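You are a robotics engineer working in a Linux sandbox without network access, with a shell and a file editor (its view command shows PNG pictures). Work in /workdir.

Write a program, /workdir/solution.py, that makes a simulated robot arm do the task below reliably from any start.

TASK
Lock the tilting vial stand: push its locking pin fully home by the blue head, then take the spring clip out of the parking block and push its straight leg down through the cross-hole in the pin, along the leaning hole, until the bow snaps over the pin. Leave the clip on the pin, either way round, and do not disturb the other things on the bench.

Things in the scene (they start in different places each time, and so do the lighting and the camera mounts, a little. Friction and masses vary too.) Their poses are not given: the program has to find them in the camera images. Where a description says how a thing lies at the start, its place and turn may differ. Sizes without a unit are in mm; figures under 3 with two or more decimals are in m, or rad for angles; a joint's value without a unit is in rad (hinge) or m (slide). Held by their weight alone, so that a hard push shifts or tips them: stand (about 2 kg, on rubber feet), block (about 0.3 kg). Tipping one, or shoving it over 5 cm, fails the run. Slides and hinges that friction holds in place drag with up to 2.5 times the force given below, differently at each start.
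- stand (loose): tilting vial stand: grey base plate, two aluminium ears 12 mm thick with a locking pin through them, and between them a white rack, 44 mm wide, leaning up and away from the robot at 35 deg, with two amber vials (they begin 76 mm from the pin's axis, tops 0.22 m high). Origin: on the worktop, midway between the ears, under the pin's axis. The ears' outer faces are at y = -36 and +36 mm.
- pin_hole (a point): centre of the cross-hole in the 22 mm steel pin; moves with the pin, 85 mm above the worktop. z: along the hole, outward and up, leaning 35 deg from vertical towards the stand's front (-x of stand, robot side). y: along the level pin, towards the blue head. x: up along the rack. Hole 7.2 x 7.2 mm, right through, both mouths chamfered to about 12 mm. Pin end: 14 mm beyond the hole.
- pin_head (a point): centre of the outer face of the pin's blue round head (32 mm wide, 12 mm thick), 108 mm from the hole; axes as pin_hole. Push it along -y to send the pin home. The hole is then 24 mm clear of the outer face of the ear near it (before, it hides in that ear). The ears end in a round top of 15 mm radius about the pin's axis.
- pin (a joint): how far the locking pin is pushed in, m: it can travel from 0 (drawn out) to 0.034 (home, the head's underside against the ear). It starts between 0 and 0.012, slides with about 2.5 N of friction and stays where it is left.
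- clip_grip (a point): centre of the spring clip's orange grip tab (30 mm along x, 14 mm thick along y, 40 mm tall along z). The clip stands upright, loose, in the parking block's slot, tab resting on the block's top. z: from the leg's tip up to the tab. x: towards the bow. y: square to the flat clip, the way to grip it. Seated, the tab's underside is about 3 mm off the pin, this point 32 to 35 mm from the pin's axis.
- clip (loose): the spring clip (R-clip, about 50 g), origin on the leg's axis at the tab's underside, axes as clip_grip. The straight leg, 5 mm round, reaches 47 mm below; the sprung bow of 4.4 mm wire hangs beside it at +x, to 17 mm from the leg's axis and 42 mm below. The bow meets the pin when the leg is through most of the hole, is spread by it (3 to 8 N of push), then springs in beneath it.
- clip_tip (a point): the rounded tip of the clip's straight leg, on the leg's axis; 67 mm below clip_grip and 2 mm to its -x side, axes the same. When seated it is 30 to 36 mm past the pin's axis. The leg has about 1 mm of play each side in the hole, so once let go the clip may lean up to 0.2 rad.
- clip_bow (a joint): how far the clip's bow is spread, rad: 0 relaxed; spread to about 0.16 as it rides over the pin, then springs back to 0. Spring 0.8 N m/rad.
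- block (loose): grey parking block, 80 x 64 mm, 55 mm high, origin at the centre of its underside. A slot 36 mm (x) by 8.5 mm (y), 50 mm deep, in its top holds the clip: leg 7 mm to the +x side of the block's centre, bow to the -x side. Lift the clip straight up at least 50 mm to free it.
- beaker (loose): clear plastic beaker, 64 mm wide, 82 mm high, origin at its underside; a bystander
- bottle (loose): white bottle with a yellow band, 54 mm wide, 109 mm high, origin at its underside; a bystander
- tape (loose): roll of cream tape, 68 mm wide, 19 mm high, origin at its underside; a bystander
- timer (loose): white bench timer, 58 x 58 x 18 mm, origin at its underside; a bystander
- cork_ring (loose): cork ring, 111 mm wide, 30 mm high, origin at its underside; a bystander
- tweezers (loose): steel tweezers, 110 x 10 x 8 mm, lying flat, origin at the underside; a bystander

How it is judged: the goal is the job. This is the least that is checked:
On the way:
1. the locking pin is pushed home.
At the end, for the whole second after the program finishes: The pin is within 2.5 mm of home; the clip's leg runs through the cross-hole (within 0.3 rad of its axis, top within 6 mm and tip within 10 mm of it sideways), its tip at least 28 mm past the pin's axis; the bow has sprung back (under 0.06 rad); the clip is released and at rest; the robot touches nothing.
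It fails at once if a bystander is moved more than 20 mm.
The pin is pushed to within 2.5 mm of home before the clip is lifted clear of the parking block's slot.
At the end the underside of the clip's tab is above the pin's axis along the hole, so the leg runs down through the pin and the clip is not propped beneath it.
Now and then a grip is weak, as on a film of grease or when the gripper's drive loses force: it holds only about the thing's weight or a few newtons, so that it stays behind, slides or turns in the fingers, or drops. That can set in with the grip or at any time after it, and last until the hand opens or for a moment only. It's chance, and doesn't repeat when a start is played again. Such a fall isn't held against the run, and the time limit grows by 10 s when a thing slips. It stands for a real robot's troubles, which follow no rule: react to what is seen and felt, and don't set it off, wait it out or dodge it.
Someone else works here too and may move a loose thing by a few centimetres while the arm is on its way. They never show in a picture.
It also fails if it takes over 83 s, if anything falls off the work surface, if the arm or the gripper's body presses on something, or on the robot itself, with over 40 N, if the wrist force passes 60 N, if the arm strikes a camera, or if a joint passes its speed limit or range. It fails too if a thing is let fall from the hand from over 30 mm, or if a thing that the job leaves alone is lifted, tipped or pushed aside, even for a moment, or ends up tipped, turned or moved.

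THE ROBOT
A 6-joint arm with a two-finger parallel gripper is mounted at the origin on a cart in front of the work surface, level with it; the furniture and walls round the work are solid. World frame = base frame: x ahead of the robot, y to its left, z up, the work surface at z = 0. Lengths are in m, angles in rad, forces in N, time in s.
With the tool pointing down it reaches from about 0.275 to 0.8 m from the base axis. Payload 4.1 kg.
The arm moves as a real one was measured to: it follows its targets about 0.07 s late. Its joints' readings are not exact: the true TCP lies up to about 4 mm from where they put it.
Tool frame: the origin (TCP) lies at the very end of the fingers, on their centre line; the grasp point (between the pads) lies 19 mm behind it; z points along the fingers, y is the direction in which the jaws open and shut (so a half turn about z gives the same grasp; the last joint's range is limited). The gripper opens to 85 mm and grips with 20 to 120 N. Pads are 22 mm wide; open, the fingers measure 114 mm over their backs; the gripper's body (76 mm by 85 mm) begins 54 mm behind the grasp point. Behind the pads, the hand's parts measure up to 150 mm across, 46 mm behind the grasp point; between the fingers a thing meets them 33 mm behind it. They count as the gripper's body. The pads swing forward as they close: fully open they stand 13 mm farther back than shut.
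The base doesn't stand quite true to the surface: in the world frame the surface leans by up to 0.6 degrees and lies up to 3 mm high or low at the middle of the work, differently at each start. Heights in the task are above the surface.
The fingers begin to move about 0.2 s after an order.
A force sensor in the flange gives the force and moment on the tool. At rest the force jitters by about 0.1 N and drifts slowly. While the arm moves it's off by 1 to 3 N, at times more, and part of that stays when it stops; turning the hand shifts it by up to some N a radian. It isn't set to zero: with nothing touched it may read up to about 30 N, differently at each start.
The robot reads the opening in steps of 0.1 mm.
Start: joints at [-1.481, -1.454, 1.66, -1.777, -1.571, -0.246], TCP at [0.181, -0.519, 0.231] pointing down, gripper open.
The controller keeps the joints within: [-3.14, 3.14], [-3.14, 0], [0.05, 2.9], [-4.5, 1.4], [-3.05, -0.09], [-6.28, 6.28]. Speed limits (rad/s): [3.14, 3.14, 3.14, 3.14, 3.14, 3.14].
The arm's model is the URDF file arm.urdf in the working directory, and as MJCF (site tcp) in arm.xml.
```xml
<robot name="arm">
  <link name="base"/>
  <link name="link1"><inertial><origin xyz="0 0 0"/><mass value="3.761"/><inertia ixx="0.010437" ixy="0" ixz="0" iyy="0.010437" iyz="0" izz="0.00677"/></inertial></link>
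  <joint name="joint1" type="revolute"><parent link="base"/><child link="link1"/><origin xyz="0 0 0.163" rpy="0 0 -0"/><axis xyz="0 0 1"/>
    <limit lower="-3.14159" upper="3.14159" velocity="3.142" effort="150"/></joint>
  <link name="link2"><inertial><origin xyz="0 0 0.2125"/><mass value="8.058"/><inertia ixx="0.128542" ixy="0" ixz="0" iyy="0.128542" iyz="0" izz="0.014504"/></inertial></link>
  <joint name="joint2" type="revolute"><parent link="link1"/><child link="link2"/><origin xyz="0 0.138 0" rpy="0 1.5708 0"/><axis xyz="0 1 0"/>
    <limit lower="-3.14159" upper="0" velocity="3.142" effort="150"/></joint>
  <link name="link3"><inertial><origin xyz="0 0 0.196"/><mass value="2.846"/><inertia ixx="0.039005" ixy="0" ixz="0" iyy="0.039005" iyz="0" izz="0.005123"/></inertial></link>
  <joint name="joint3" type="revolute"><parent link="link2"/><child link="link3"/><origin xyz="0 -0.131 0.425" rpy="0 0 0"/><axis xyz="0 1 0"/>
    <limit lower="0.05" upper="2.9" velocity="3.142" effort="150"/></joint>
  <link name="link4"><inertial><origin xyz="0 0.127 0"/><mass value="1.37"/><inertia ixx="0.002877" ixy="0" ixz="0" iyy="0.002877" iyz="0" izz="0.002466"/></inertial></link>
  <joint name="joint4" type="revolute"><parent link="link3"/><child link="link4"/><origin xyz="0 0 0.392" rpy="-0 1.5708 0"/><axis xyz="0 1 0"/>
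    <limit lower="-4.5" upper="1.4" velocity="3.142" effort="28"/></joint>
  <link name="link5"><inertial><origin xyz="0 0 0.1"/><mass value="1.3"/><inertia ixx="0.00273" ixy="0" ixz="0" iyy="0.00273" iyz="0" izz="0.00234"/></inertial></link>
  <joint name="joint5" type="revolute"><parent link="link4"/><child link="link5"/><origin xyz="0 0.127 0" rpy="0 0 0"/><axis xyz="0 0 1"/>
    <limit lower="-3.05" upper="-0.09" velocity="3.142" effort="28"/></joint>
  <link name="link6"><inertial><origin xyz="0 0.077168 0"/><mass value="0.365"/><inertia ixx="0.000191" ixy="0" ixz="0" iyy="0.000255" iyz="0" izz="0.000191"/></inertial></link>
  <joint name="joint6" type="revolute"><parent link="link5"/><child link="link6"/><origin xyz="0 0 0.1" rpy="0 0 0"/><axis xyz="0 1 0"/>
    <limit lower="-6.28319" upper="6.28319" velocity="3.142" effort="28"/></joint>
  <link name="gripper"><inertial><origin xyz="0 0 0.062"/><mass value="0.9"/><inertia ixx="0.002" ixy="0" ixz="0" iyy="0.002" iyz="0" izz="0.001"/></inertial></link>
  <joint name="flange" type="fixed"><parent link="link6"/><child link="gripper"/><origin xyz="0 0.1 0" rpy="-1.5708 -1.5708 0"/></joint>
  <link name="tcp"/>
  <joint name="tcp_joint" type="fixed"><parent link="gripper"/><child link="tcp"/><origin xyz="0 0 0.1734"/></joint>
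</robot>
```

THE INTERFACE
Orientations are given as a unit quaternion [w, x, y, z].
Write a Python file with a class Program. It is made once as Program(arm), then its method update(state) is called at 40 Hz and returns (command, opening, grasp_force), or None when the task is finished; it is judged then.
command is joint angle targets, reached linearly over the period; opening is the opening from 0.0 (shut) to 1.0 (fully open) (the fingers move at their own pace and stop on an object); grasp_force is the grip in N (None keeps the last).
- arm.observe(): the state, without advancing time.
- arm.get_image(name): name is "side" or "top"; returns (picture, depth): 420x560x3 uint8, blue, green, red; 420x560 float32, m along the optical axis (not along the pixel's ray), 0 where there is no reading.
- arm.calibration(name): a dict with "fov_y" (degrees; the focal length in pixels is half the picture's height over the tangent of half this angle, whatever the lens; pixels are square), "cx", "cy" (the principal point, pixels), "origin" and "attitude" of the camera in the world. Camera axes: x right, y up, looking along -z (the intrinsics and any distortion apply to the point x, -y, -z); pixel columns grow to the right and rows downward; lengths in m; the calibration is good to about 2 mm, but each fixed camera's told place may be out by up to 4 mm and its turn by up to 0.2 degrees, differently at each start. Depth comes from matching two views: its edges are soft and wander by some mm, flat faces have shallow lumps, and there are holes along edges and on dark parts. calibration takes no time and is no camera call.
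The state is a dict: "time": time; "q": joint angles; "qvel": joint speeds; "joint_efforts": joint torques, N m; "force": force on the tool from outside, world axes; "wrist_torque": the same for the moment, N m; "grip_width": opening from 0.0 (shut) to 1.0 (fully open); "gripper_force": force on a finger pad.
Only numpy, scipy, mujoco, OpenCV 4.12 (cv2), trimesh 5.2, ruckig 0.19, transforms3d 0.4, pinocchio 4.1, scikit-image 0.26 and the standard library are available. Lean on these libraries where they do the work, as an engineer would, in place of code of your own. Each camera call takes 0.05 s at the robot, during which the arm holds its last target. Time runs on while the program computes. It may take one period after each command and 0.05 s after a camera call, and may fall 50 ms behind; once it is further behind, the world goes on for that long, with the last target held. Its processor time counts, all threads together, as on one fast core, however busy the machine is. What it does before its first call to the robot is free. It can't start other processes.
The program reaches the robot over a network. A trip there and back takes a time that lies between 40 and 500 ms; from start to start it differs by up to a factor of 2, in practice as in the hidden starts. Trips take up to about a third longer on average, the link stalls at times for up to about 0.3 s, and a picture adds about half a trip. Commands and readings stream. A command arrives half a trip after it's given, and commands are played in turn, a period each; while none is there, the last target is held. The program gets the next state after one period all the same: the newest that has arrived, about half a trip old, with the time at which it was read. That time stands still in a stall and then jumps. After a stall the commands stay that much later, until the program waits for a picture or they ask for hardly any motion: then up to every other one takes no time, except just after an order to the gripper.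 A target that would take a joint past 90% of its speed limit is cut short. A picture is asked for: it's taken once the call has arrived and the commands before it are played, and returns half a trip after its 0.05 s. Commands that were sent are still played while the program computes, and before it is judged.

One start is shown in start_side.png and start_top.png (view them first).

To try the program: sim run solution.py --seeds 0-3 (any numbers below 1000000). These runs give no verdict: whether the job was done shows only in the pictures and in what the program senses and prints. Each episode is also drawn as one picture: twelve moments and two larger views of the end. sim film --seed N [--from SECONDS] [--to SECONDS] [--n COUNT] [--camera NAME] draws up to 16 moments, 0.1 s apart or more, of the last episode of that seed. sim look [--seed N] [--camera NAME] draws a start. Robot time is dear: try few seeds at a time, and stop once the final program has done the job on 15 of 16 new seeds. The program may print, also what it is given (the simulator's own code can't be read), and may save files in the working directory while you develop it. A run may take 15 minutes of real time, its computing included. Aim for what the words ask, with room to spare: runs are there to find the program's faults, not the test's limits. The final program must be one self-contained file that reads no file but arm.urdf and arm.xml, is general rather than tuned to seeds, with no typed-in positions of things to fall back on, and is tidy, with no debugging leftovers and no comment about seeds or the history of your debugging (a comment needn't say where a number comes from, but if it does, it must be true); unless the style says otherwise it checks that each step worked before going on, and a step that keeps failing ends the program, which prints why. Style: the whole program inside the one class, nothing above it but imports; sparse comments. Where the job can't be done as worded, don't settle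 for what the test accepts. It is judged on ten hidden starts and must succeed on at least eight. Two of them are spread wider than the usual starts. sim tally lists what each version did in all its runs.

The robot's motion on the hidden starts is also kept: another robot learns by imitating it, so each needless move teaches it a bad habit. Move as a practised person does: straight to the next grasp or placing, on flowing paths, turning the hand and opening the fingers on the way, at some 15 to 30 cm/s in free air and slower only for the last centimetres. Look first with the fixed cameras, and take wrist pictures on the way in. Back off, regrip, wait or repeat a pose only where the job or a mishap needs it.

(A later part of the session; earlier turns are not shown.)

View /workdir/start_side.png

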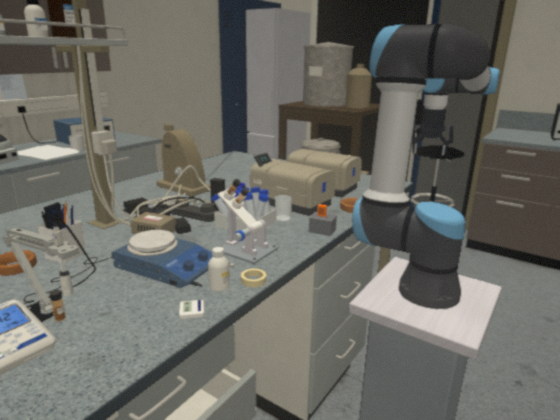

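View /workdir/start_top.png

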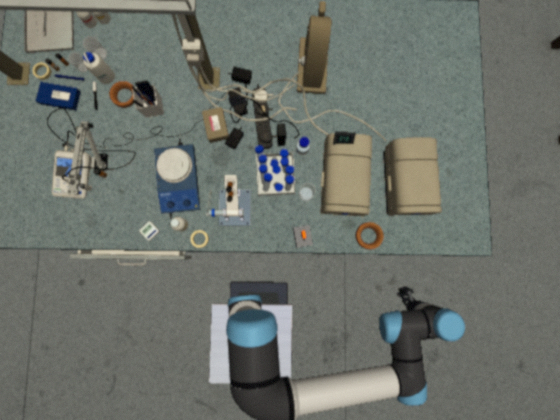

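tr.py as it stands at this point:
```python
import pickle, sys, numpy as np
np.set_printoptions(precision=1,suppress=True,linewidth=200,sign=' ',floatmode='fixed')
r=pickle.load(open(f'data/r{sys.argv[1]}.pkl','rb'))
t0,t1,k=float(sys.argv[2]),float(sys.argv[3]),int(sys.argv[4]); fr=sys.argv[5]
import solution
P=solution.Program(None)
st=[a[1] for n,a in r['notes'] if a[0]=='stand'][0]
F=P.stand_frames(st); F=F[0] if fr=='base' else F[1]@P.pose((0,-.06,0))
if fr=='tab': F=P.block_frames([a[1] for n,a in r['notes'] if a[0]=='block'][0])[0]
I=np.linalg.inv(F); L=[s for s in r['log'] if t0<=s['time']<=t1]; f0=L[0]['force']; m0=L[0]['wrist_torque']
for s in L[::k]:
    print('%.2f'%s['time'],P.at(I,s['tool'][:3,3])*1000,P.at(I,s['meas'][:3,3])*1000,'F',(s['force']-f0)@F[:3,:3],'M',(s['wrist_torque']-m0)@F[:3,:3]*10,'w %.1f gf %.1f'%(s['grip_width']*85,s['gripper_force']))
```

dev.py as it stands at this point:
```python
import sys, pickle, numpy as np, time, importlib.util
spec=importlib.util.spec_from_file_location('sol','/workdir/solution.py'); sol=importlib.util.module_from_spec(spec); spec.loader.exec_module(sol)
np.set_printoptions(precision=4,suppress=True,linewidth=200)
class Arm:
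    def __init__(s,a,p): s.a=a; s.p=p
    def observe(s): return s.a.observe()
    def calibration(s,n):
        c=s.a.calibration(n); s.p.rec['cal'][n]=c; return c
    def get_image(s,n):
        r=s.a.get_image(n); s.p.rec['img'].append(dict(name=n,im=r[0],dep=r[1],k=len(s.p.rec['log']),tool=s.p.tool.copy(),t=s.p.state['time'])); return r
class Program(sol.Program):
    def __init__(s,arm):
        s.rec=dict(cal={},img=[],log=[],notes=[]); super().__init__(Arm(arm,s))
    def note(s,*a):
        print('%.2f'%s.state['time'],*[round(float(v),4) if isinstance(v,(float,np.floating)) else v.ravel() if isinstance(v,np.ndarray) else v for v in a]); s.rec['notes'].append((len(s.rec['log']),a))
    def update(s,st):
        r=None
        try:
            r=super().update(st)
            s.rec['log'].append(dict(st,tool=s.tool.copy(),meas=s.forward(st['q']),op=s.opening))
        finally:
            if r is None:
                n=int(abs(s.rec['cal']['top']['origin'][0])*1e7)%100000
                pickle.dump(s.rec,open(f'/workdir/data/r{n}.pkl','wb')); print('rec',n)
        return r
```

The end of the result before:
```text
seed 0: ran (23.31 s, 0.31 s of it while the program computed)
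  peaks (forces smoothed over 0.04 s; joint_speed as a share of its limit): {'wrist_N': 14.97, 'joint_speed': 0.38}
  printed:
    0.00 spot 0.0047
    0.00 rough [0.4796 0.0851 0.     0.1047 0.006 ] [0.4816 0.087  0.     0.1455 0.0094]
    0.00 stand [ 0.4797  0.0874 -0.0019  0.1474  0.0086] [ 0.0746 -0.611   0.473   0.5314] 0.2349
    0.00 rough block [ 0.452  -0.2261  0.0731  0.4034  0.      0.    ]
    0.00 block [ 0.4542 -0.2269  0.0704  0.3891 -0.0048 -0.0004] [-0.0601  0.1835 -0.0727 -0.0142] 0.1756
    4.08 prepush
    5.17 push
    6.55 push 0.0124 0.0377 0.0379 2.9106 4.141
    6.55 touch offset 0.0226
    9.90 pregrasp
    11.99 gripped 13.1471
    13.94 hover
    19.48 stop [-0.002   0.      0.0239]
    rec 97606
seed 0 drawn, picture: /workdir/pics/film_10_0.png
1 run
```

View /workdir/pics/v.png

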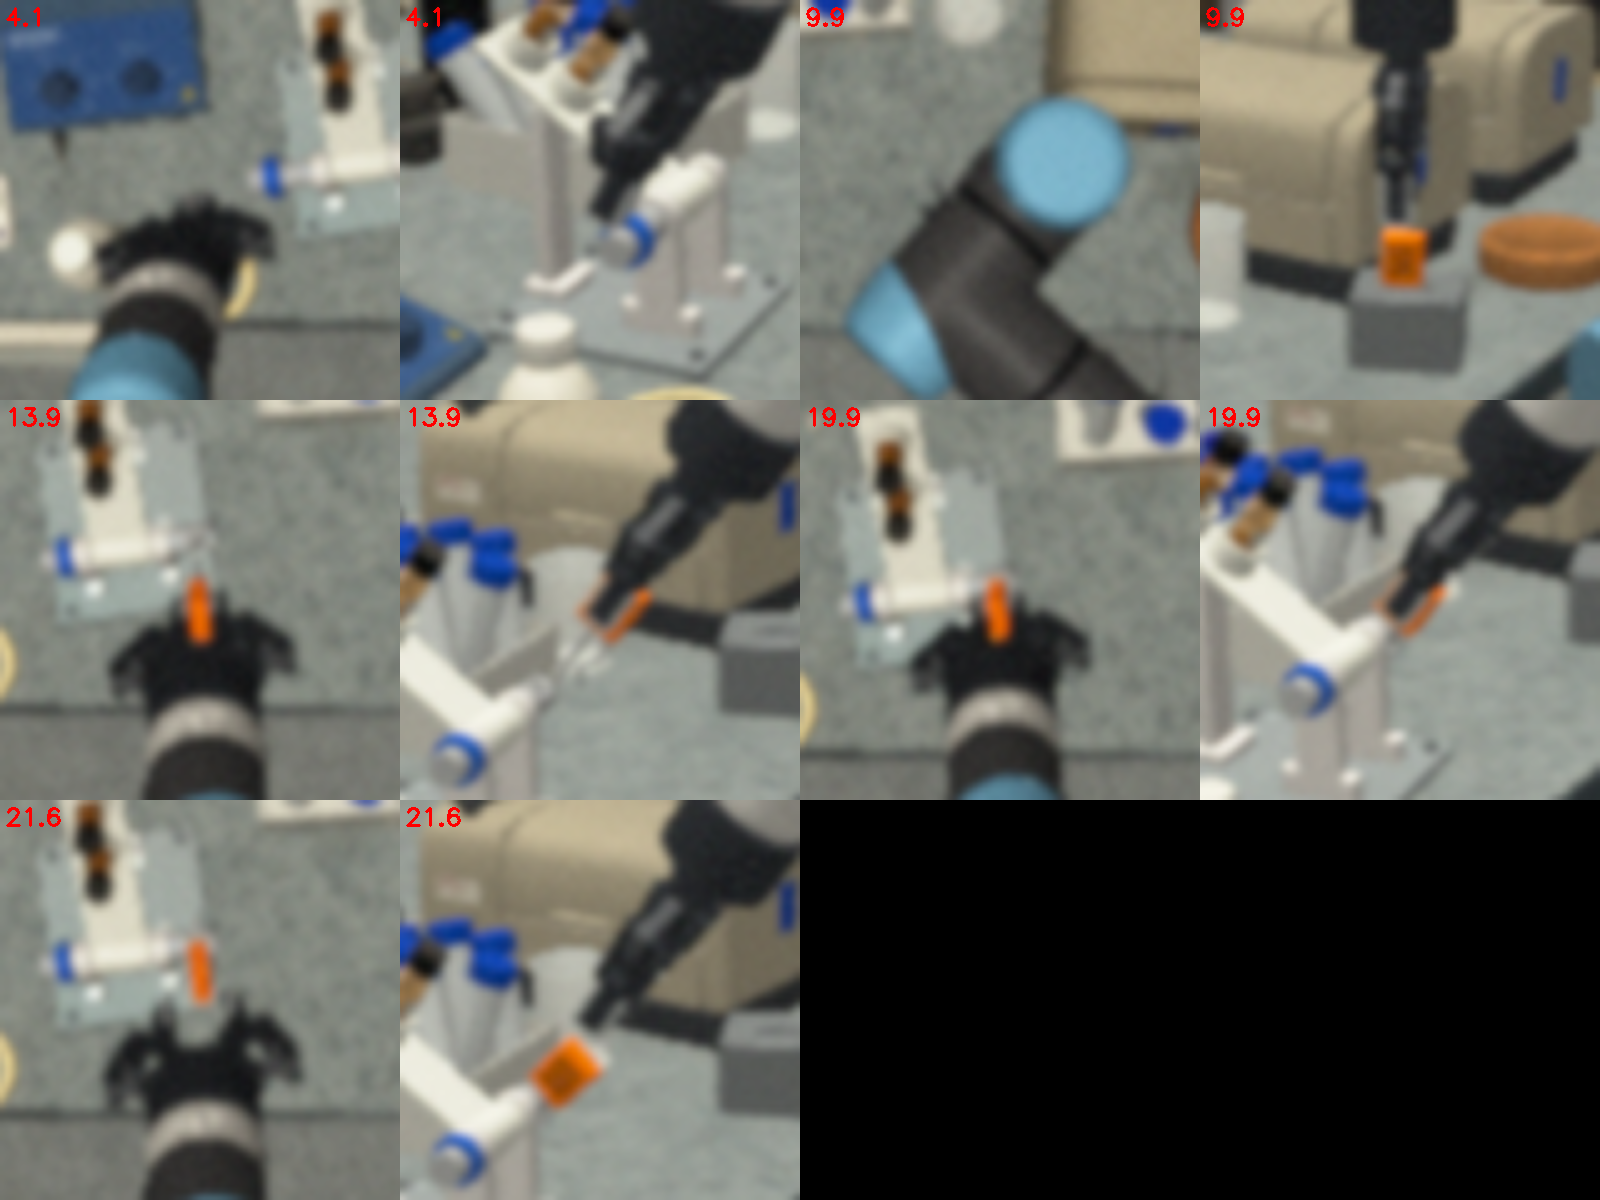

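```bash
cd /workdir; python tr.py 97606 6.2 7.2 2 base; echo;  python tr.py 97606 10.3 13 4 tab; echo; python tr.py 97606 14.2 21.5 4 hole
```

View /workdir/pics/film_10_0.png

```text
6.20 [  2.0  72.5  81.0] [  2.0  78.2  81.0] F [ 0.0  0.0  0.0] M [ 0.0  0.0  0.0] w -0.0 gf 1.4
6.25 [  2.0  71.4  81.0] [  2.0  76.4  81.0] F [-0.7 -0.1 -0.5] M [ 0.1 -0.1  0.0] w -0.0 gf 1.4
6.30 [  2.0  70.7  81.0] [  2.0  74.8  81.0] F [-0.8  0.0 -0.5] M [-0.1 -0.0 -0.2] w -0.0 gf 1.4
6.35 [  2.0  70.2  81.0] [  2.0  73.4  81.0] F [-0.1  0.4  0.1] M [-0.1 -0.3 -0.1] w -0.0 gf 1.4
6.40 [  2.0  70.1  81.0] [  2.0  72.2  81.0] F [-0.2 -0.1 -0.4] M [-0.3 -0.2 -0.1] w -0.0 gf 1.4
6.45 [  2.0  70.1  81.0] [  2.0  71.3  81.0] F [-0.3  0.2 -0.2] M [-0.2 -0.0 -0.2] w -0.0 gf 1.3
6.50 [  2.0  69.7  81.0] [  2.0  70.7  81.0] F [-0.7 -0.0 -0.1] M [-0.4 -0.0 -0.3] w -0.0 gf 1.3
6.55 [  2.0  69.5  81.0] [  2.0  70.5  81.0] F [-0.5  1.2 -0.1] M [ 2.9 -0.1  1.5] w -0.0 gf 2.1
6.60 [  2.0  69.9  81.0] [  2.0  70.5  81.0] F [-0.4  1.5 -0.0] M [ 3.2 -0.1  1.7] w -0.0 gf 2.1
6.65 [  2.0  71.2  81.0] [  2.0  70.3  81.0] F [-0.3  3.9 -0.1] M [ 8.0 -0.2  4.3] w -0.0 gf 3.1
6.70 [  2.0  73.8  81.0] [  1.9  70.2  80.9] F [-1.5  4.1  0.9] M [ 8.1  1.6  4.3] w -0.0 gf 3.3
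6.75 [  2.0  77.0  81.0] [  1.9  70.3  81.0] F [-1.5  2.1  0.8] M [ 3.5  1.6  1.8] w -0.0 gf 2.2
6.80 [  2.0  80.2  81.0] [  2.0  70.8  81.0] F [-2.9 -3.1  1.2] M [-7.3  2.5 -4.1] w -0.0 gf 0.0
6.85 [  2.0  82.8  81.0] [  2.0  72.5  81.0] F [-1.7 -3.3  1.3] M [-7.2  2.6 -3.9] w 0.0 gf 0.0
6.90 [  2.0  84.1  81.0] [  2.0  75.3  81.0] F [-2.8 -3.3  3.3] M [-6.7  2.3 -3.9] w 0.0 gf 0.0
6.95 [  2.0  84.5  81.0] [  2.0  78.5  81.0] F [-3.0 -3.3  1.9] M [-6.5  2.6 -3.8] w 0.0 gf 0.0
7.00 [  2.0  84.5  81.0] [  2.0  81.4  81.0] F [-2.8 -2.6  0.9] M [-6.2  2.7 -3.5] w 0.0 gf 0.0
7.05 [  1.9  84.5  81.3] [  2.0  83.4  81.0] F [-2.7 -3.4  1.3] M [-6.1  2.7 -3.5] w 0.0 gf 0.0
7.10 [  1.5  84.5  82.6] [  2.0  84.3  81.0] F [-2.6 -2.5  1.4] M [-6.2  2.6 -3.5] w 0.0 gf 0.0
7.15 [  0.7  84.6  85.2] [  2.0  84.5  81.0] F [-2.7 -2.8  1.3] M [-6.5  2.7 -3.7] w 0.0 gf 0.0
7.20 [-0.6 84.5 89.6] [  1.9  84.5  81.1] F [-2.4 -2.6  0.9] M [-6.6  2.7 -3.8] w 0.0 gf 0.0

10.32 [ 0.0 -0.0 39.7] [-0.0  0.0 40.0] F [ 0.0  0.0  0.0] M [ 0.0  0.0  0.0] w 42.5 gf 0.0
10.42 [-0.0  0.0 35.6] [-0.0 -0.0 40.0] F [ 0.0  0.1  0.3] M [-0.1  0.1 -0.1] w 42.5 gf 0.0
10.52 [-0.0 -0.0 26.7] [ 0.1 -0.1 39.1] F [ 0.0  0.4  0.7] M [ 0.2  0.2  0.0] w 42.5 gf 0.0
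10.62 [-0.0 -0.0 16.8] [ 0.1 -0.1 33.7] F [ 0.2 -0.4  1.4] M [ 0.1  0.1 -0.1] w 42.5 gf 0.0
10.72 [-0.0 -0.0  6.8] [ 0.0 -0.1 24.4] F [-0.3 -0.1  2.8] M [ 0.4  0.3 -0.1] w 42.5 gf 0.0
10.82 [-0.0 -0.0 -1.2] [ 0.0 -0.0 14.3] F [-0.8 -0.7  0.9] M [ 0.1  0.1 -0.1] w 42.5 gf 0.0
10.92 [-0.0 -0.0 -3.9] [-0.0  0.0  4.6] F [ 0.8 -0.2 -0.5] M [ 0.2  0.1 -0.1] w 42.5 gf 0.0
11.02 [-0.0 -0.0 -4.0] [-0.1  0.2 -2.2] F [ 0.3 -0.2 -0.4] M [ 0.1  0.2 -0.0] w 42.5 gf 0.0
11.12 [-0.0 -0.0 -4.0] [-0.1  0.1 -4.1] F [-0.8  0.1 -0.2] M [-0.0  0.3  0.0] w 42.5 gf 0.0
11.22 [-0.0 -0.0 -4.0] [-0.0  0.0 -4.1] F [-0.7  0.5 -0.5] M [ 0.1  0.4 -0.0] w 42.5 gf 0.0
11.32 [-0.0 -0.0 -4.0] [ 0.0  0.0 -4.0] F [-0.9  0.2 -0.4] M [-0.0  0.4  0.0] w 39.0 gf 0.0
11.42 [-0.0 -0.0 -4.0] [-0.0 -0.0 -4.0] F [-0.9  0.1 -0.2] M [-0.0  0.4  0.1] w 24.3 gf 0.0
11.52 [-0.0 -0.0 -4.0] [ 0.1 -0.1 -3.9] F [-0.6  0.6  1.3] M [ 0.6  0.4  0.1] w 13.1 gf 60.6
11.62 [-0.0 -0.0 -4.0] [ 0.1 -0.1 -3.9] F [-0.6  0.6  1.4] M [ 0.5  0.3  0.1] w 13.1 gf 60.6
11.72 [-0.0 -0.0 -4.0] [ 0.0 -0.1 -3.9] F [-0.6  0.6  1.4] M [ 0.4  0.4  0.0] w 13.1 gf 60.6
11.82 [-0.0 -0.0 -4.0] [ 0.0 -0.1 -3.9] F [-0.4  0.4  1.2] M [ 0.5  0.4  0.0] w 13.1 gf 60.6
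11.92 [-0.0 -0.0 -4.0] [ 0.0 -0.1 -3.9] F [-0.4  0.4  1.5] M [ 0.5  0.2  0.0] w 13.1 gf 60.6
12.02 [-0.0 -0.0 -3.9] [ 0.0 -0.1 -3.9] F [-0.3  0.5  1.3] M [ 0.4  0.3  0.0] w 13.1 gf 60.6
12.12 [-0.0 -0.0 -1.2] [ 0.0 -0.1 -3.9] F [-0.2  0.4  1.3] M [ 0.4  0.2  0.1] w 13.1 gf 60.6
12.22 [-0.0  0.0  8.0] [-0.0  0.1 -3.5] F [-0.6  0.5 -1.2] M [ 0.2  0.3 -0.0] w 13.1 gf 60.3
12.32 [-0.0 -0.0 24.2] [-0.1  0.2  0.5] F [ 0.5  1.1 -1.8] M [ 0.5  0.1 -0.0] w 13.1 gf 60.3
12.42 [-0.0  0.0 47.4] [-0.1  0.3 11.3] F [-0.9  2.1 -2.1] M [ 0.1  0.4  0.1] w 13.1 gf 60.3
12.52 [-0.0 -0.0 74.9] [-0.1  0.2 29.3] F [ 0.2  2.0 -2.4] M [ 0.1  0.2 -0.0] w 13.1 gf 60.3
12.62 [  2.1  10.6  98.3] [-0.1  0.1 53.8] F [-0.8  1.3 -0.2] M [ 0.1  0.4  0.1] w 13.1 gf 60.3
12.72 [   7.4   36.5  107.4] [  0.2   0.5  81.6] F [-1.5 -3.3 -0.4] M [-4.4  0.8 -0.0] w 13.1 gf 60.3
12.82 [  12.8   63.6  112.4] [   3.7   16.3  101.1] F [-0.4 -1.5  0.7] M [-1.5 -0.2  0.0] w 13.1 gf 60.3
12.92 [  18.3   91.0  115.6] [   9.0   42.9  108.9] F [ 0.1 -1.1 -1.2] M [-0.4  1.5  0.3] w 13.1 gf 60.4

14.33 [-2.0  0.0 85.4] [-2.1  0.0 86.0] F [ 0.0  0.0  0.0] M [ 0.0  0.0  0.0] w 13.1 gf 60.4
14.43 [-2.0  0.0 84.2] [-2.1  0.0 85.9] F [-0.2 -0.3 -0.1] M [-0.1 -0.1  0.2] w 13.1 gf 60.4
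14.53 [-2.0  0.0 83.0] [-2.1  0.0 85.1] F [ 0.5 -0.3  0.1] M [-0.2 -0.1  0.1] w 13.1 gf 60.4
14.63 [-2.0  0.0 81.8] [-2.1  0.0 83.9] F [-0.2 -1.1 -0.7] M [-0.4  0.1  0.2] w 13.1 gf 60.4
14.73 [-2.0  0.0 80.6] [-2.1 -0.0 82.7] F [-0.0 -0.6 -0.7] M [-0.2  0.0  0.1] w 13.1 gf 60.4
14.83 [-2.0  0.0 79.4] [-2.1  0.0 81.5] F [ 0.0 -0.8 -0.6] M [-0.3 -0.1  0.1] w 13.1 gf 60.4
14.93 [-2.0  0.0 78.2] [-2.1  0.0 80.3] F [ 0.5 -1.0 -1.1] M [-0.3 -0.3  0.0] w 13.1 gf 60.4
15.03 [-2.0  0.0 77.0] [-2.1  0.0 79.1] F [ 0.4 -0.9 -0.6] M [-0.2 -0.2  0.2] w 13.1 gf 60.4
15.13 [-2.0  0.0 75.8] [-2.1  0.0 77.9] F [-0.2 -0.6  0.3] M [-0.1 -0.1  0.0] w 13.1 gf 60.4
15.23 [-2.0  0.0 74.6] [-2.1  0.0 76.7] F [ 0.6 -1.2 -0.4] M [-0.4 -0.3  0.0] w 13.1 gf 60.4
15.33 [-2.0  0.0 73.4] [-2.1  0.0 75.5] F [ 0.2 -0.9 -0.5] M [-0.3 -0.2  0.1] w 13.1 gf 60.4
15.43 [-2.0  0.0 72.2] [-2.1  0.0 74.3] F [ 0.1 -1.2 -0.8] M [-0.5 -0.1  0.0] w 13.1 gf 60.4
15.53 [-2.0  0.0 71.0] [-2.1  0.0 73.1] F [-0.3 -1.3 -0.6] M [-0.4 -0.0  0.1] w 13.1 gf 60.4
15.63 [-2.0  0.0 69.8] [-2.1  0.0 71.9] F [ 0.9 -1.2 -1.3] M [-0.4 -0.3  0.0] w 13.1 gf 60.4
15.73 [-2.0  0.0 68.6] [-2.1  0.0 70.7] F [ 1.7 -0.7 -1.4] M [-0.2 -0.5 -0.1] w 13.1 gf 60.4
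15.83 [-2.0  0.0 67.4] [-2.1  0.0 69.5] F [ 0.5 -0.5 -0.5] M [-0.3 -0.3  0.2] w 13.1 gf 60.4
15.93 [-2.0  0.0 66.2] [-1.7 -0.1 68.4] F [ 2.2  0.2  5.0] M [-0.3 -6.0  0.2] w 13.1 gf 61.0
16.03 [-2.0  0.0 65.0] [-1.2 -0.3 67.5] F [ 4.9 -1.5  7.0] M [ -4.0 -14.1   0.0] w 13.1 gf 61.5
16.13 [-2.0  0.0 63.8] [-0.9 -0.4 66.4] F [ 7.2 -2.9  1.6] M [ -8.7 -23.4   0.0] w 13.1 gf 60.6
16.23 [-2.0  0.0 62.6] [-0.7 -0.4 65.3] F [ 9.2 -3.0  1.6] M [ -8.5 -28.4  -0.0] w 13.1 gf 60.6
16.33 [-2.0  0.0 61.4] [-0.6 -0.5 64.1] F [ 9.6 -3.1  2.4] M [ -8.5 -30.5   0.1] w 13.1 gf 60.7
16.43 [-2.0  0.0 60.2] [-0.5 -0.5 63.0] F [ 9.6 -3.7  2.2] M [ -8.6 -31.8   0.1] w 13.1 gf 60.7
16.53 [-2.0  0.0 59.0] [-0.4 -0.5 61.8] F [10.6 -3.1  1.5] M [ -8.7 -32.8   0.0] w 13.1 gf 60.7
16.63 [-2.0  0.0 57.8] [-0.4 -0.5 60.6] F [10.7 -2.8  1.4] M [ -8.4 -33.5   0.0] w 13.1 gf 60.7
16.73 [-2.0  0.0 56.6] [-0.4 -0.5 59.4] F [11.0 -2.5  1.7] M [ -8.6 -34.2   0.0] w 13.1 gf 60.7
16.83 [-2.0  0.0 55.4] [-0.3 -0.5 58.2] F [11.2 -3.0  1.2] M [ -8.6 -35.0   0.1] w 13.1 gf 60.7
16.93 [-2.0  0.0 54.2] [-0.3 -0.5 57.0] F [11.8 -4.2  1.1] M [ -8.7 -35.4  -0.1] w 13.1 gf 60.7
17.03 [-2.0  0.0 53.0] [-0.3 -0.5 55.8] F [12.1 -3.8  2.5] M [ -8.6 -36.0  -0.1] w 13.1 gf 60.7
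17.13 [-2.0  0.0 51.8] [-0.2 -0.5 54.7] F [12.4 -3.3  2.6] M [ -8.6 -36.3   0.0] w 13.1 gf 60.7
17.23 [-2.0  0.0 50.6] [-0.2 -0.5 53.4] F [12.0 -3.8  2.1] M [ -8.6 -36.6   0.1] w 13.1 gf 60.7
17.33 [-2.0  0.0 49.4] [-0.2 -0.5 52.3] F [11.6 -3.7  2.3] M [ -8.6 -36.3   0.0] w 13.1 gf 60.7
17.43 [-2.0  0.0 48.2] [-0.1 -0.5 51.1] F [11.3 -4.2  2.7] M [ -8.5 -36.2  -0.1] w 13.1 gf 60.8
17.53 [-2.0  0.0 47.0] [-0.2 -0.5 49.9] F [10.6 -4.3  2.7] M [ -8.7 -35.5   0.2] w 13.1 gf 60.8
17.63 [-2.0  0.0 45.8] [-0.1 -0.5 48.7] F [10.4 -3.5  2.8] M [ -8.5 -35.5   0.2] w 13.1 gf 60.9
17.73 [-2.0  0.0 44.6] [-0.1 -0.6 47.5] F [10.7 -3.0  3.4] M [ -8.4 -35.9   0.1] w 13.1 gf 60.9
17.83 [-2.0  0.0 43.4] [-0.1 -0.6 46.3] F [11.5 -2.5  3.8] M [ -8.1 -36.2   0.1] w 13.1 gf 60.9
17.93 [-2.0  0.0 42.2] [-0.1 -0.6 45.1] F [12.3 -2.9  3.9] M [ -8.3 -36.5   0.0] w 13.1 gf 61.0
18.03 [-2.0  0.0 41.0] [-0.1 -0.6 43.9] F [13.1 -3.4  3.9] M [ -8.3 -37.2   0.0] w 13.1 gf 60.9
18.13 [-2.0  0.0 39.8] [-0.1 -0.6 42.7] F [13.0 -3.0  3.3] M [ -8.2 -37.6  -0.1] w 13.1 gf 60.9
18.23 [-2.0  0.0 38.6] [-0.0 -0.6 41.5] F [12.1 -4.0  3.2] M [ -8.2 -37.6  -0.0] w 13.1 gf 60.9
18.33 [-2.0  0.0 37.4] [-0.0 -0.6 40.3] F [13.2 -4.4  2.7] M [ -8.5 -38.3   0.2] w 13.1 gf 60.9
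18.43 [-2.0  0.0 36.2] [-0.0 -0.5 39.1] F [13.2 -4.1  3.1] M [ -8.4 -38.9   0.1] w 13.1 gf 60.9
18.53 [-2.0  0.0 35.0] [-0.0 -0.5 37.9] F [14.2 -3.8  2.9] M [ -8.2 -39.8   0.0] w 13.1 gf 60.8
18.63 [-2.0  0.0 33.8] [-0.0 -0.6 36.7] F [13.4 -3.2  1.8] M [ -8.0 -39.8   0.1] w 13.1 gf 60.8
18.73 [-2.0  0.0 32.6] [ 0.0 -0.6 35.5] F [13.4 -3.1  1.7] M [ -8.0 -40.3   0.2] w 13.1 gf 60.8
18.83 [-2.0  0.0 31.4] [ 0.0 -0.5 34.3] F [13.8 -2.6  1.5] M [ -7.9 -40.9   0.1] w 13.1 gf 60.7
18.93 [-2.0  0.0 30.2] [ 0.1 -0.6 33.1] F [14.6 -3.8  1.0] M [ -8.3 -41.2   0.0] w 13.1 gf 60.7
19.03 [-2.0  0.0 29.0] [ 0.1 -0.6 31.9] F [14.5 -3.9  1.9] M [ -8.0 -41.5  -0.1] w 13.1 gf 60.8
19.13 [-2.0  0.0 27.8] [ 0.1 -0.6 30.7] F [14.8 -3.7  2.0] M [ -8.0 -41.6   0.1] w 13.1 gf 60.8
19.23 [-2.0  0.0 26.6] [ 0.1 -0.6 29.5] F [14.7 -2.6  2.5] M [ -7.7 -41.8   0.1] w 13.1 gf 60.8
19.33 [-2.0  0.0 25.4] [ 0.1 -0.6 28.3] F [13.7 -3.4  2.0] M [ -7.8 -41.9   0.2] w 13.1 gf 60.8
19.43 [-2.0  0.0 24.2] [ 0.2 -0.6 27.1] F [14.5 -3.1  2.1] M [ -7.8 -42.1   0.0] w 13.1 gf 60.8
19.53 [-2.0  0.0 23.9] [ 0.2 -0.6 25.9] F [15.3 -3.1  2.2] M [ -7.7 -42.6   0.2] w 13.1 gf 60.8
19.63 [-2.0  0.0 23.9] [ 0.2 -0.6 24.9] F [16.2 -2.4  2.2] M [ -7.5 -43.5  -0.1] w 13.1 gf 60.8
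19.73 [-2.0  0.0 23.9] [ 0.2 -0.6 24.8] F [16.2 -2.6  3.5] M [ -7.2 -43.2  -0.0] w 13.1 gf 61.0
19.83 [-2.0  0.0 23.9] [ 0.2 -0.6 24.8] F [16.1 -2.3  3.2] M [ -6.6 -43.4  -0.0] w 13.1 gf 60.9
20.30 [-2.0  0.0 23.9] [ 0.2 -0.6 24.8] F [16.1 -2.5  3.2] M [ -6.8 -43.3  -0.0] w 13.1 gf 60.9
20.40 [-2.0  0.0 23.9] [ 0.2 -0.6 24.7] F [15.9 -2.5  3.1] M [ -6.7 -43.3   0.1] w 13.1 gf 60.9
20.50 [-2.0  0.0 23.9] [ 0.2 -0.6 24.8] F [16.2 -2.5  2.9] M [ -6.7 -43.3   0.0] w 13.1 gf 60.9
20.60 [-2.0  0.0 23.9] [-1.6 -0.2 24.1] F [ 1.4 -0.3 -0.6] M [ 0.1 -0.8 -0.0] w 21.4 gf 0.0
20.70 [-2.0  0.0 23.9] [-2.0 -0.0 23.9] F [ 1.3 -0.3 -0.7] M [-0.2 -1.3 -0.0] w 36.2 gf 0.0
20.80 [-2.0  0.0 23.9] [-2.0 -0.0 23.9] F [ 1.5 -0.4 -0.7] M [ 0.0 -1.5  0.1] w 38.3 gf 0.0
20.90 [-2.0  0.0 24.2] [-2.0  0.0 23.9] F [ 1.5 -0.3 -0.7] M [-0.1 -1.3  0.1] w 38.3 gf 0.0
21.00 [-2.0  0.0 28.2] [-2.0 -0.0 23.9] F [ 1.3 -0.4 -0.5] M [-0.2 -1.3  0.0] w 38.3 gf 0.0
21.10 [-2.0  0.0 38.7] [-2.1 -0.0 24.9] F [ 1.6 -0.5 -1.2] M [-0.1 -1.1 -0.0] w 38.3 gf 0.0
21.20 [-2.0  0.0 53.9] [-2.3  0.0 30.3] F [ 1.4 -0.9 -0.7] M [-0.2 -1.1  0.1] w 38.3 gf 0.0
21.30 [-2.0  0.0 69.1] [-2.3  0.0 42.2] F [-0.5  1.0 -1.3] M [-0.0 -0.7  0.2] w 38.3 gf 0.0
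21.40 [-2.0  0.0 79.6] [-2.1 -0.0 57.7] F [ 1.2  0.5 -1.6] M [-0.3 -1.2  0.0] w 38.3 gf 0.0
21.50 [-2.0  0.0 83.6] [-1.9 -0.0 72.1] F [ 0.8 -0.5 -0.9] M [-0.3 -1.4  0.0] w 38.3 gf 0.0
```

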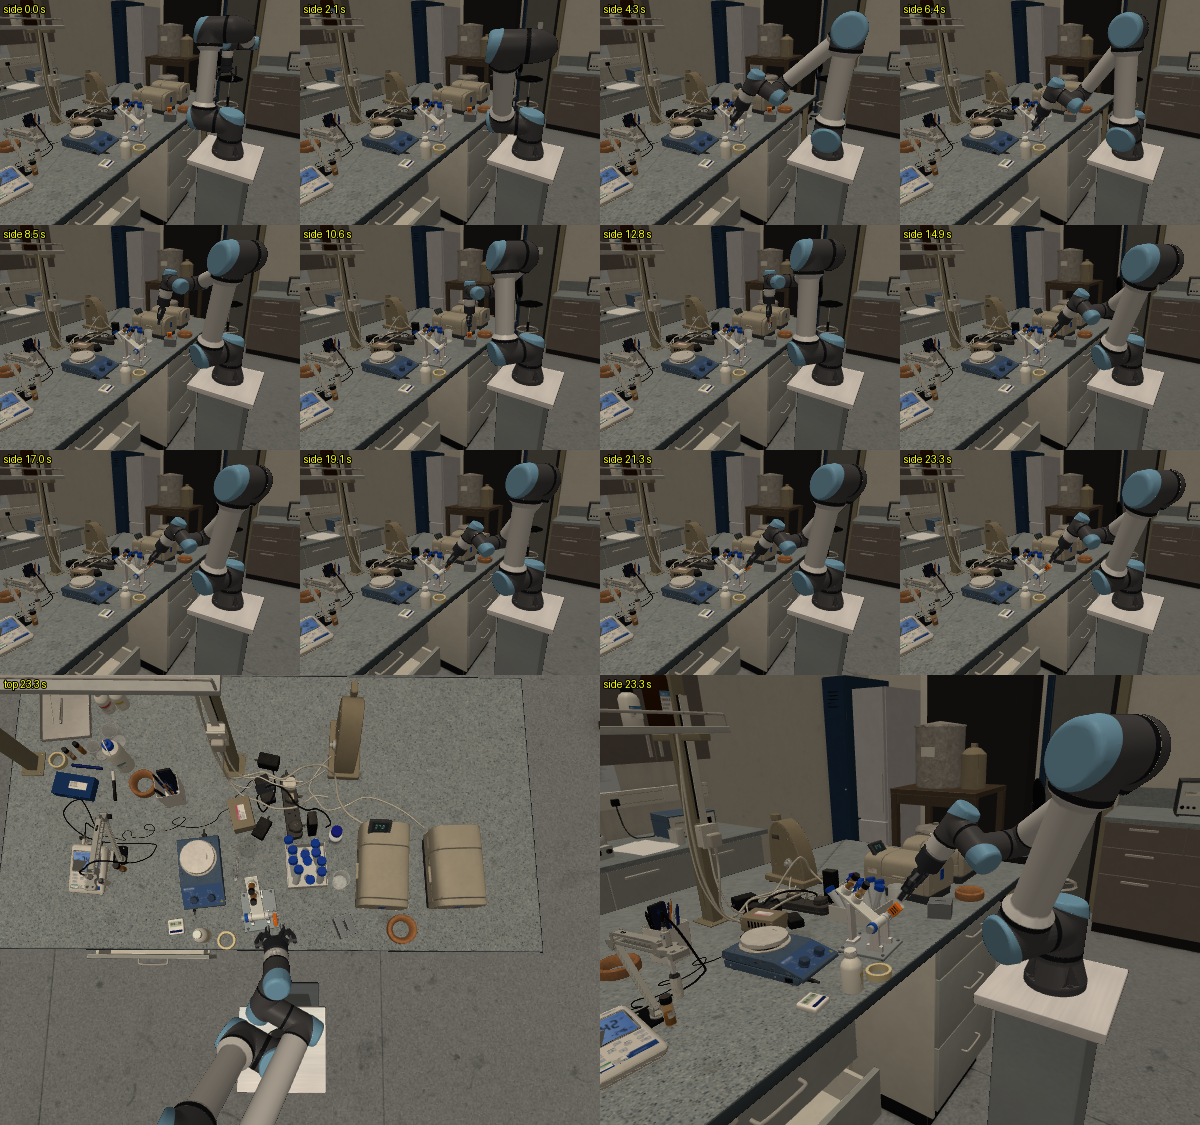

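```bash
cd /workdir; cat > t4.py <<'E'
import dev, pickle, numpy as np, time, cv2, sys
r=pickle.load(open(f'data/r{sys.argv[1]}.pkl','rb'))
class A:
    def calibration(s,n): return r['cal'][n]
    def get_image(s,n):
        a=r['img'].pop(0); s.a=a; assert a['name']==n; return a['im'],a['dep']
arm=A(); p=dev.Program(arm); p.state=r['log'][0]; p.tool=np.eye(4); p.survey()
st=(1e-3,1e-3,1e-3,.015,1e-3)
box,rod=p.box,p.rod
def overlay(cams,model,fr,c0):
    T=[]
    for cam in cams:
        corner=(p.project(cam,c0)-22).astype(int); size=np.array([44,44]); sub=p.SUB; p.SUB=14
        L=p.draw(cam,model,fr,corner,size); p.SUB=sub
        M=np.r_[0,model.material+1][L].astype(np.uint8)
        im=cv2.resize(cam.image[corner[1]:corner[1]+44,corner[0]:corner[0]+44],None,fx=14,fy=14,interpolation=cv2.INTER_LANCZOS4).clip(0,255).astype(np.uint8)
        o=im.copy(); o[cv2.morphologyEx(M,cv2.MORPH_GRADIENT,np.ones((2,2)))>0]=(0,255,0); T.append(np.vstack([im,o]))
    return np.hstack(T)
tab=[(0,'tab',2,box(-15,15,-7,7,-20,20))]
wire=[(0,'wire',1,rod((2,0,-20),(2,0,-67),2.5,6))]
hand=[(1,'hand',2,box(-11,11,7,15,0,38)),(1,'hand',2,box(-11,11,-15,-7,0,38)),(1,'hand',3,box(-13,13,12,24,28,50)),(1,'hand',0,box(-13,13,-24,-12,28,50)),(1,'hand',0,box(-18,18,-35,35,50,75))]
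held=p.assemble(tab+wire+hand); free=p.assemble(tab)
out=[]
for k in range(5):
    cams=p.look('top','side')
    for cs in (cams,cams[:1],cams[1:]):
        x0=p.stand.copy()
        if k: x0[4]=.034
        x,_,mf=p.fit(cs,p.stand_model,p.stand_frames,x0,(1e-3,1e-3,0,.015,1e-3),(1,0,0,0)); print(k,len(cs),x,mf)
        if len(cs)==2: xs=x
    hole=p.stand_frames(xs)[2]@p.pose((0,-.026,0))
    if k>=2:
        tool=np.linalg.inv(hole)@arm.a['tool']
        def fr(x):
            return [hole@p.pose(x[:3],0,x[3]),hole@p.pose(x[:3]+[x[4],0,x[5]])]
        x0=np.r_[tool[:3,3]+[0,0,.004],0,0,-.004] if k<4 else np.r_[-.002,0,.034,0,0,0]
        m=held if k<4 else free
        for sp in (1e-4,1):
            x,_,mf=p.fit(cams,m,fr,x0,(1e-3,1e-3,1e-3,.04,1e-3,1e-3),(2,1,1,0,0,0,0),(1,1,1,sp,.005,.005)); print('tool',tool[:3,3],'tab',x,mf)
        if k!=3: out.append(overlay(cams,m,fr(x),fr(x)[0][:3,3]))
cv2.imwrite('pics/v.png',cv2.resize(np.hstack(out),None,fx=.8,fy=.8,interpolation=cv2.INTER_AREA))
E
export OMP_NUM_THREADS=1 OPENBLAS_NUM_THREADS=1; python t4.py 97606
```

View /workdir/pics/v.png

```text
0.00 spot 0.0047
0.00 rough [0.4796 0.0851 0.     0.1047 0.006 ] [0.4816 0.087  0.     0.1455 0.0094]
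0.00 stand [ 0.4797  0.0874 -0.0019  0.1474  0.0086] [ 0.0746 -0.611   0.473   0.5314] 0.2349
0.00 rough block [ 0.452  -0.2261  0.0731  0.4034  0.      0.    ]
0.00 block [ 0.4542 -0.2269  0.0704  0.3891 -0.0048 -0.0004] [-0.0601  0.1835 -0.0727 -0.0142] 0.1756
0 2 [ 0.48    0.0873 -0.0019  0.1485  0.0085] 0.2989473622394823
0 1 [ 0.4797  0.0875 -0.0019  0.1457  0.0093] 0.2175457322484694
0 1 [ 0.48    0.0871 -0.0019  0.1543  0.007 ] 0.3837338531468196
1 2 [ 0.4796  0.0873 -0.0019  0.1469  0.0327] 0.24921182890708815
1 1 [ 0.4798  0.0874 -0.0019  0.1456  0.0341] 0.23387436605851974
1 1 [ 0.4795  0.0872 -0.0019  0.1504  0.0316] 0.2586935560593867
2 2 [ 0.4796  0.0872 -0.0019  0.1475  0.0325] 0.27333378332800884
2 1 [ 0.4797  0.0875 -0.0019  0.1441  0.0342] 0.28609316161750054
2 1 [ 0.4795  0.0871 -0.0019  0.1501  0.0314] 0.2578483497402424
tool [-0.0019 -0.0014  0.086 ] tab [-0.0065  0.0011  0.0922 -0.      0.0011 -0.0006] 0.48587966107766567
tool [-0.0019 -0.0014  0.086 ] tab [-0.0065  0.0012  0.0923 -0.0162  0.0004 -0.0015] 0.4817298432205138
3 2 [ 0.4797  0.087  -0.0019  0.1499  0.0315] 0.352042437064174
3 1 [ 0.4801  0.0875 -0.0019  0.1458  0.0332] 0.42862216605950765
3 1 [ 0.4794  0.087  -0.0019  0.1505  0.0295] 0.2689289034518262
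tool [-0.0021 -0.0021  0.024 ] tab [-0.0029  0.0006  0.0337  0.     -0.0034 -0.0021] 0.4990565887891362
tool [-0.0021 -0.0021  0.024 ] tab [-0.0032  0.0005  0.0326 -0.0227 -0.0029  0.0003] 0.49618217849103885
4 2 [ 0.4796  0.0872 -0.0019  0.1471  0.0317] 0.2819755167515609
4 1 [ 0.4796  0.0874 -0.0019  0.1444  0.0331] 0.2950601354925829
4 1 [ 0.4794  0.0871 -0.0019  0.151   0.0296] 0.2658187470019958
tool [-0.0019 -0.0021  0.0838] tab [-0.0083 -0.0019  0.0334 -0.      0.      0.    ] 0.5286246131077467
tool [-0.0019 -0.0021  0.0838] tab [-0.0082 -0.0017  0.033  -0.1387  0.      0.    ] 0.5145444834026611
```

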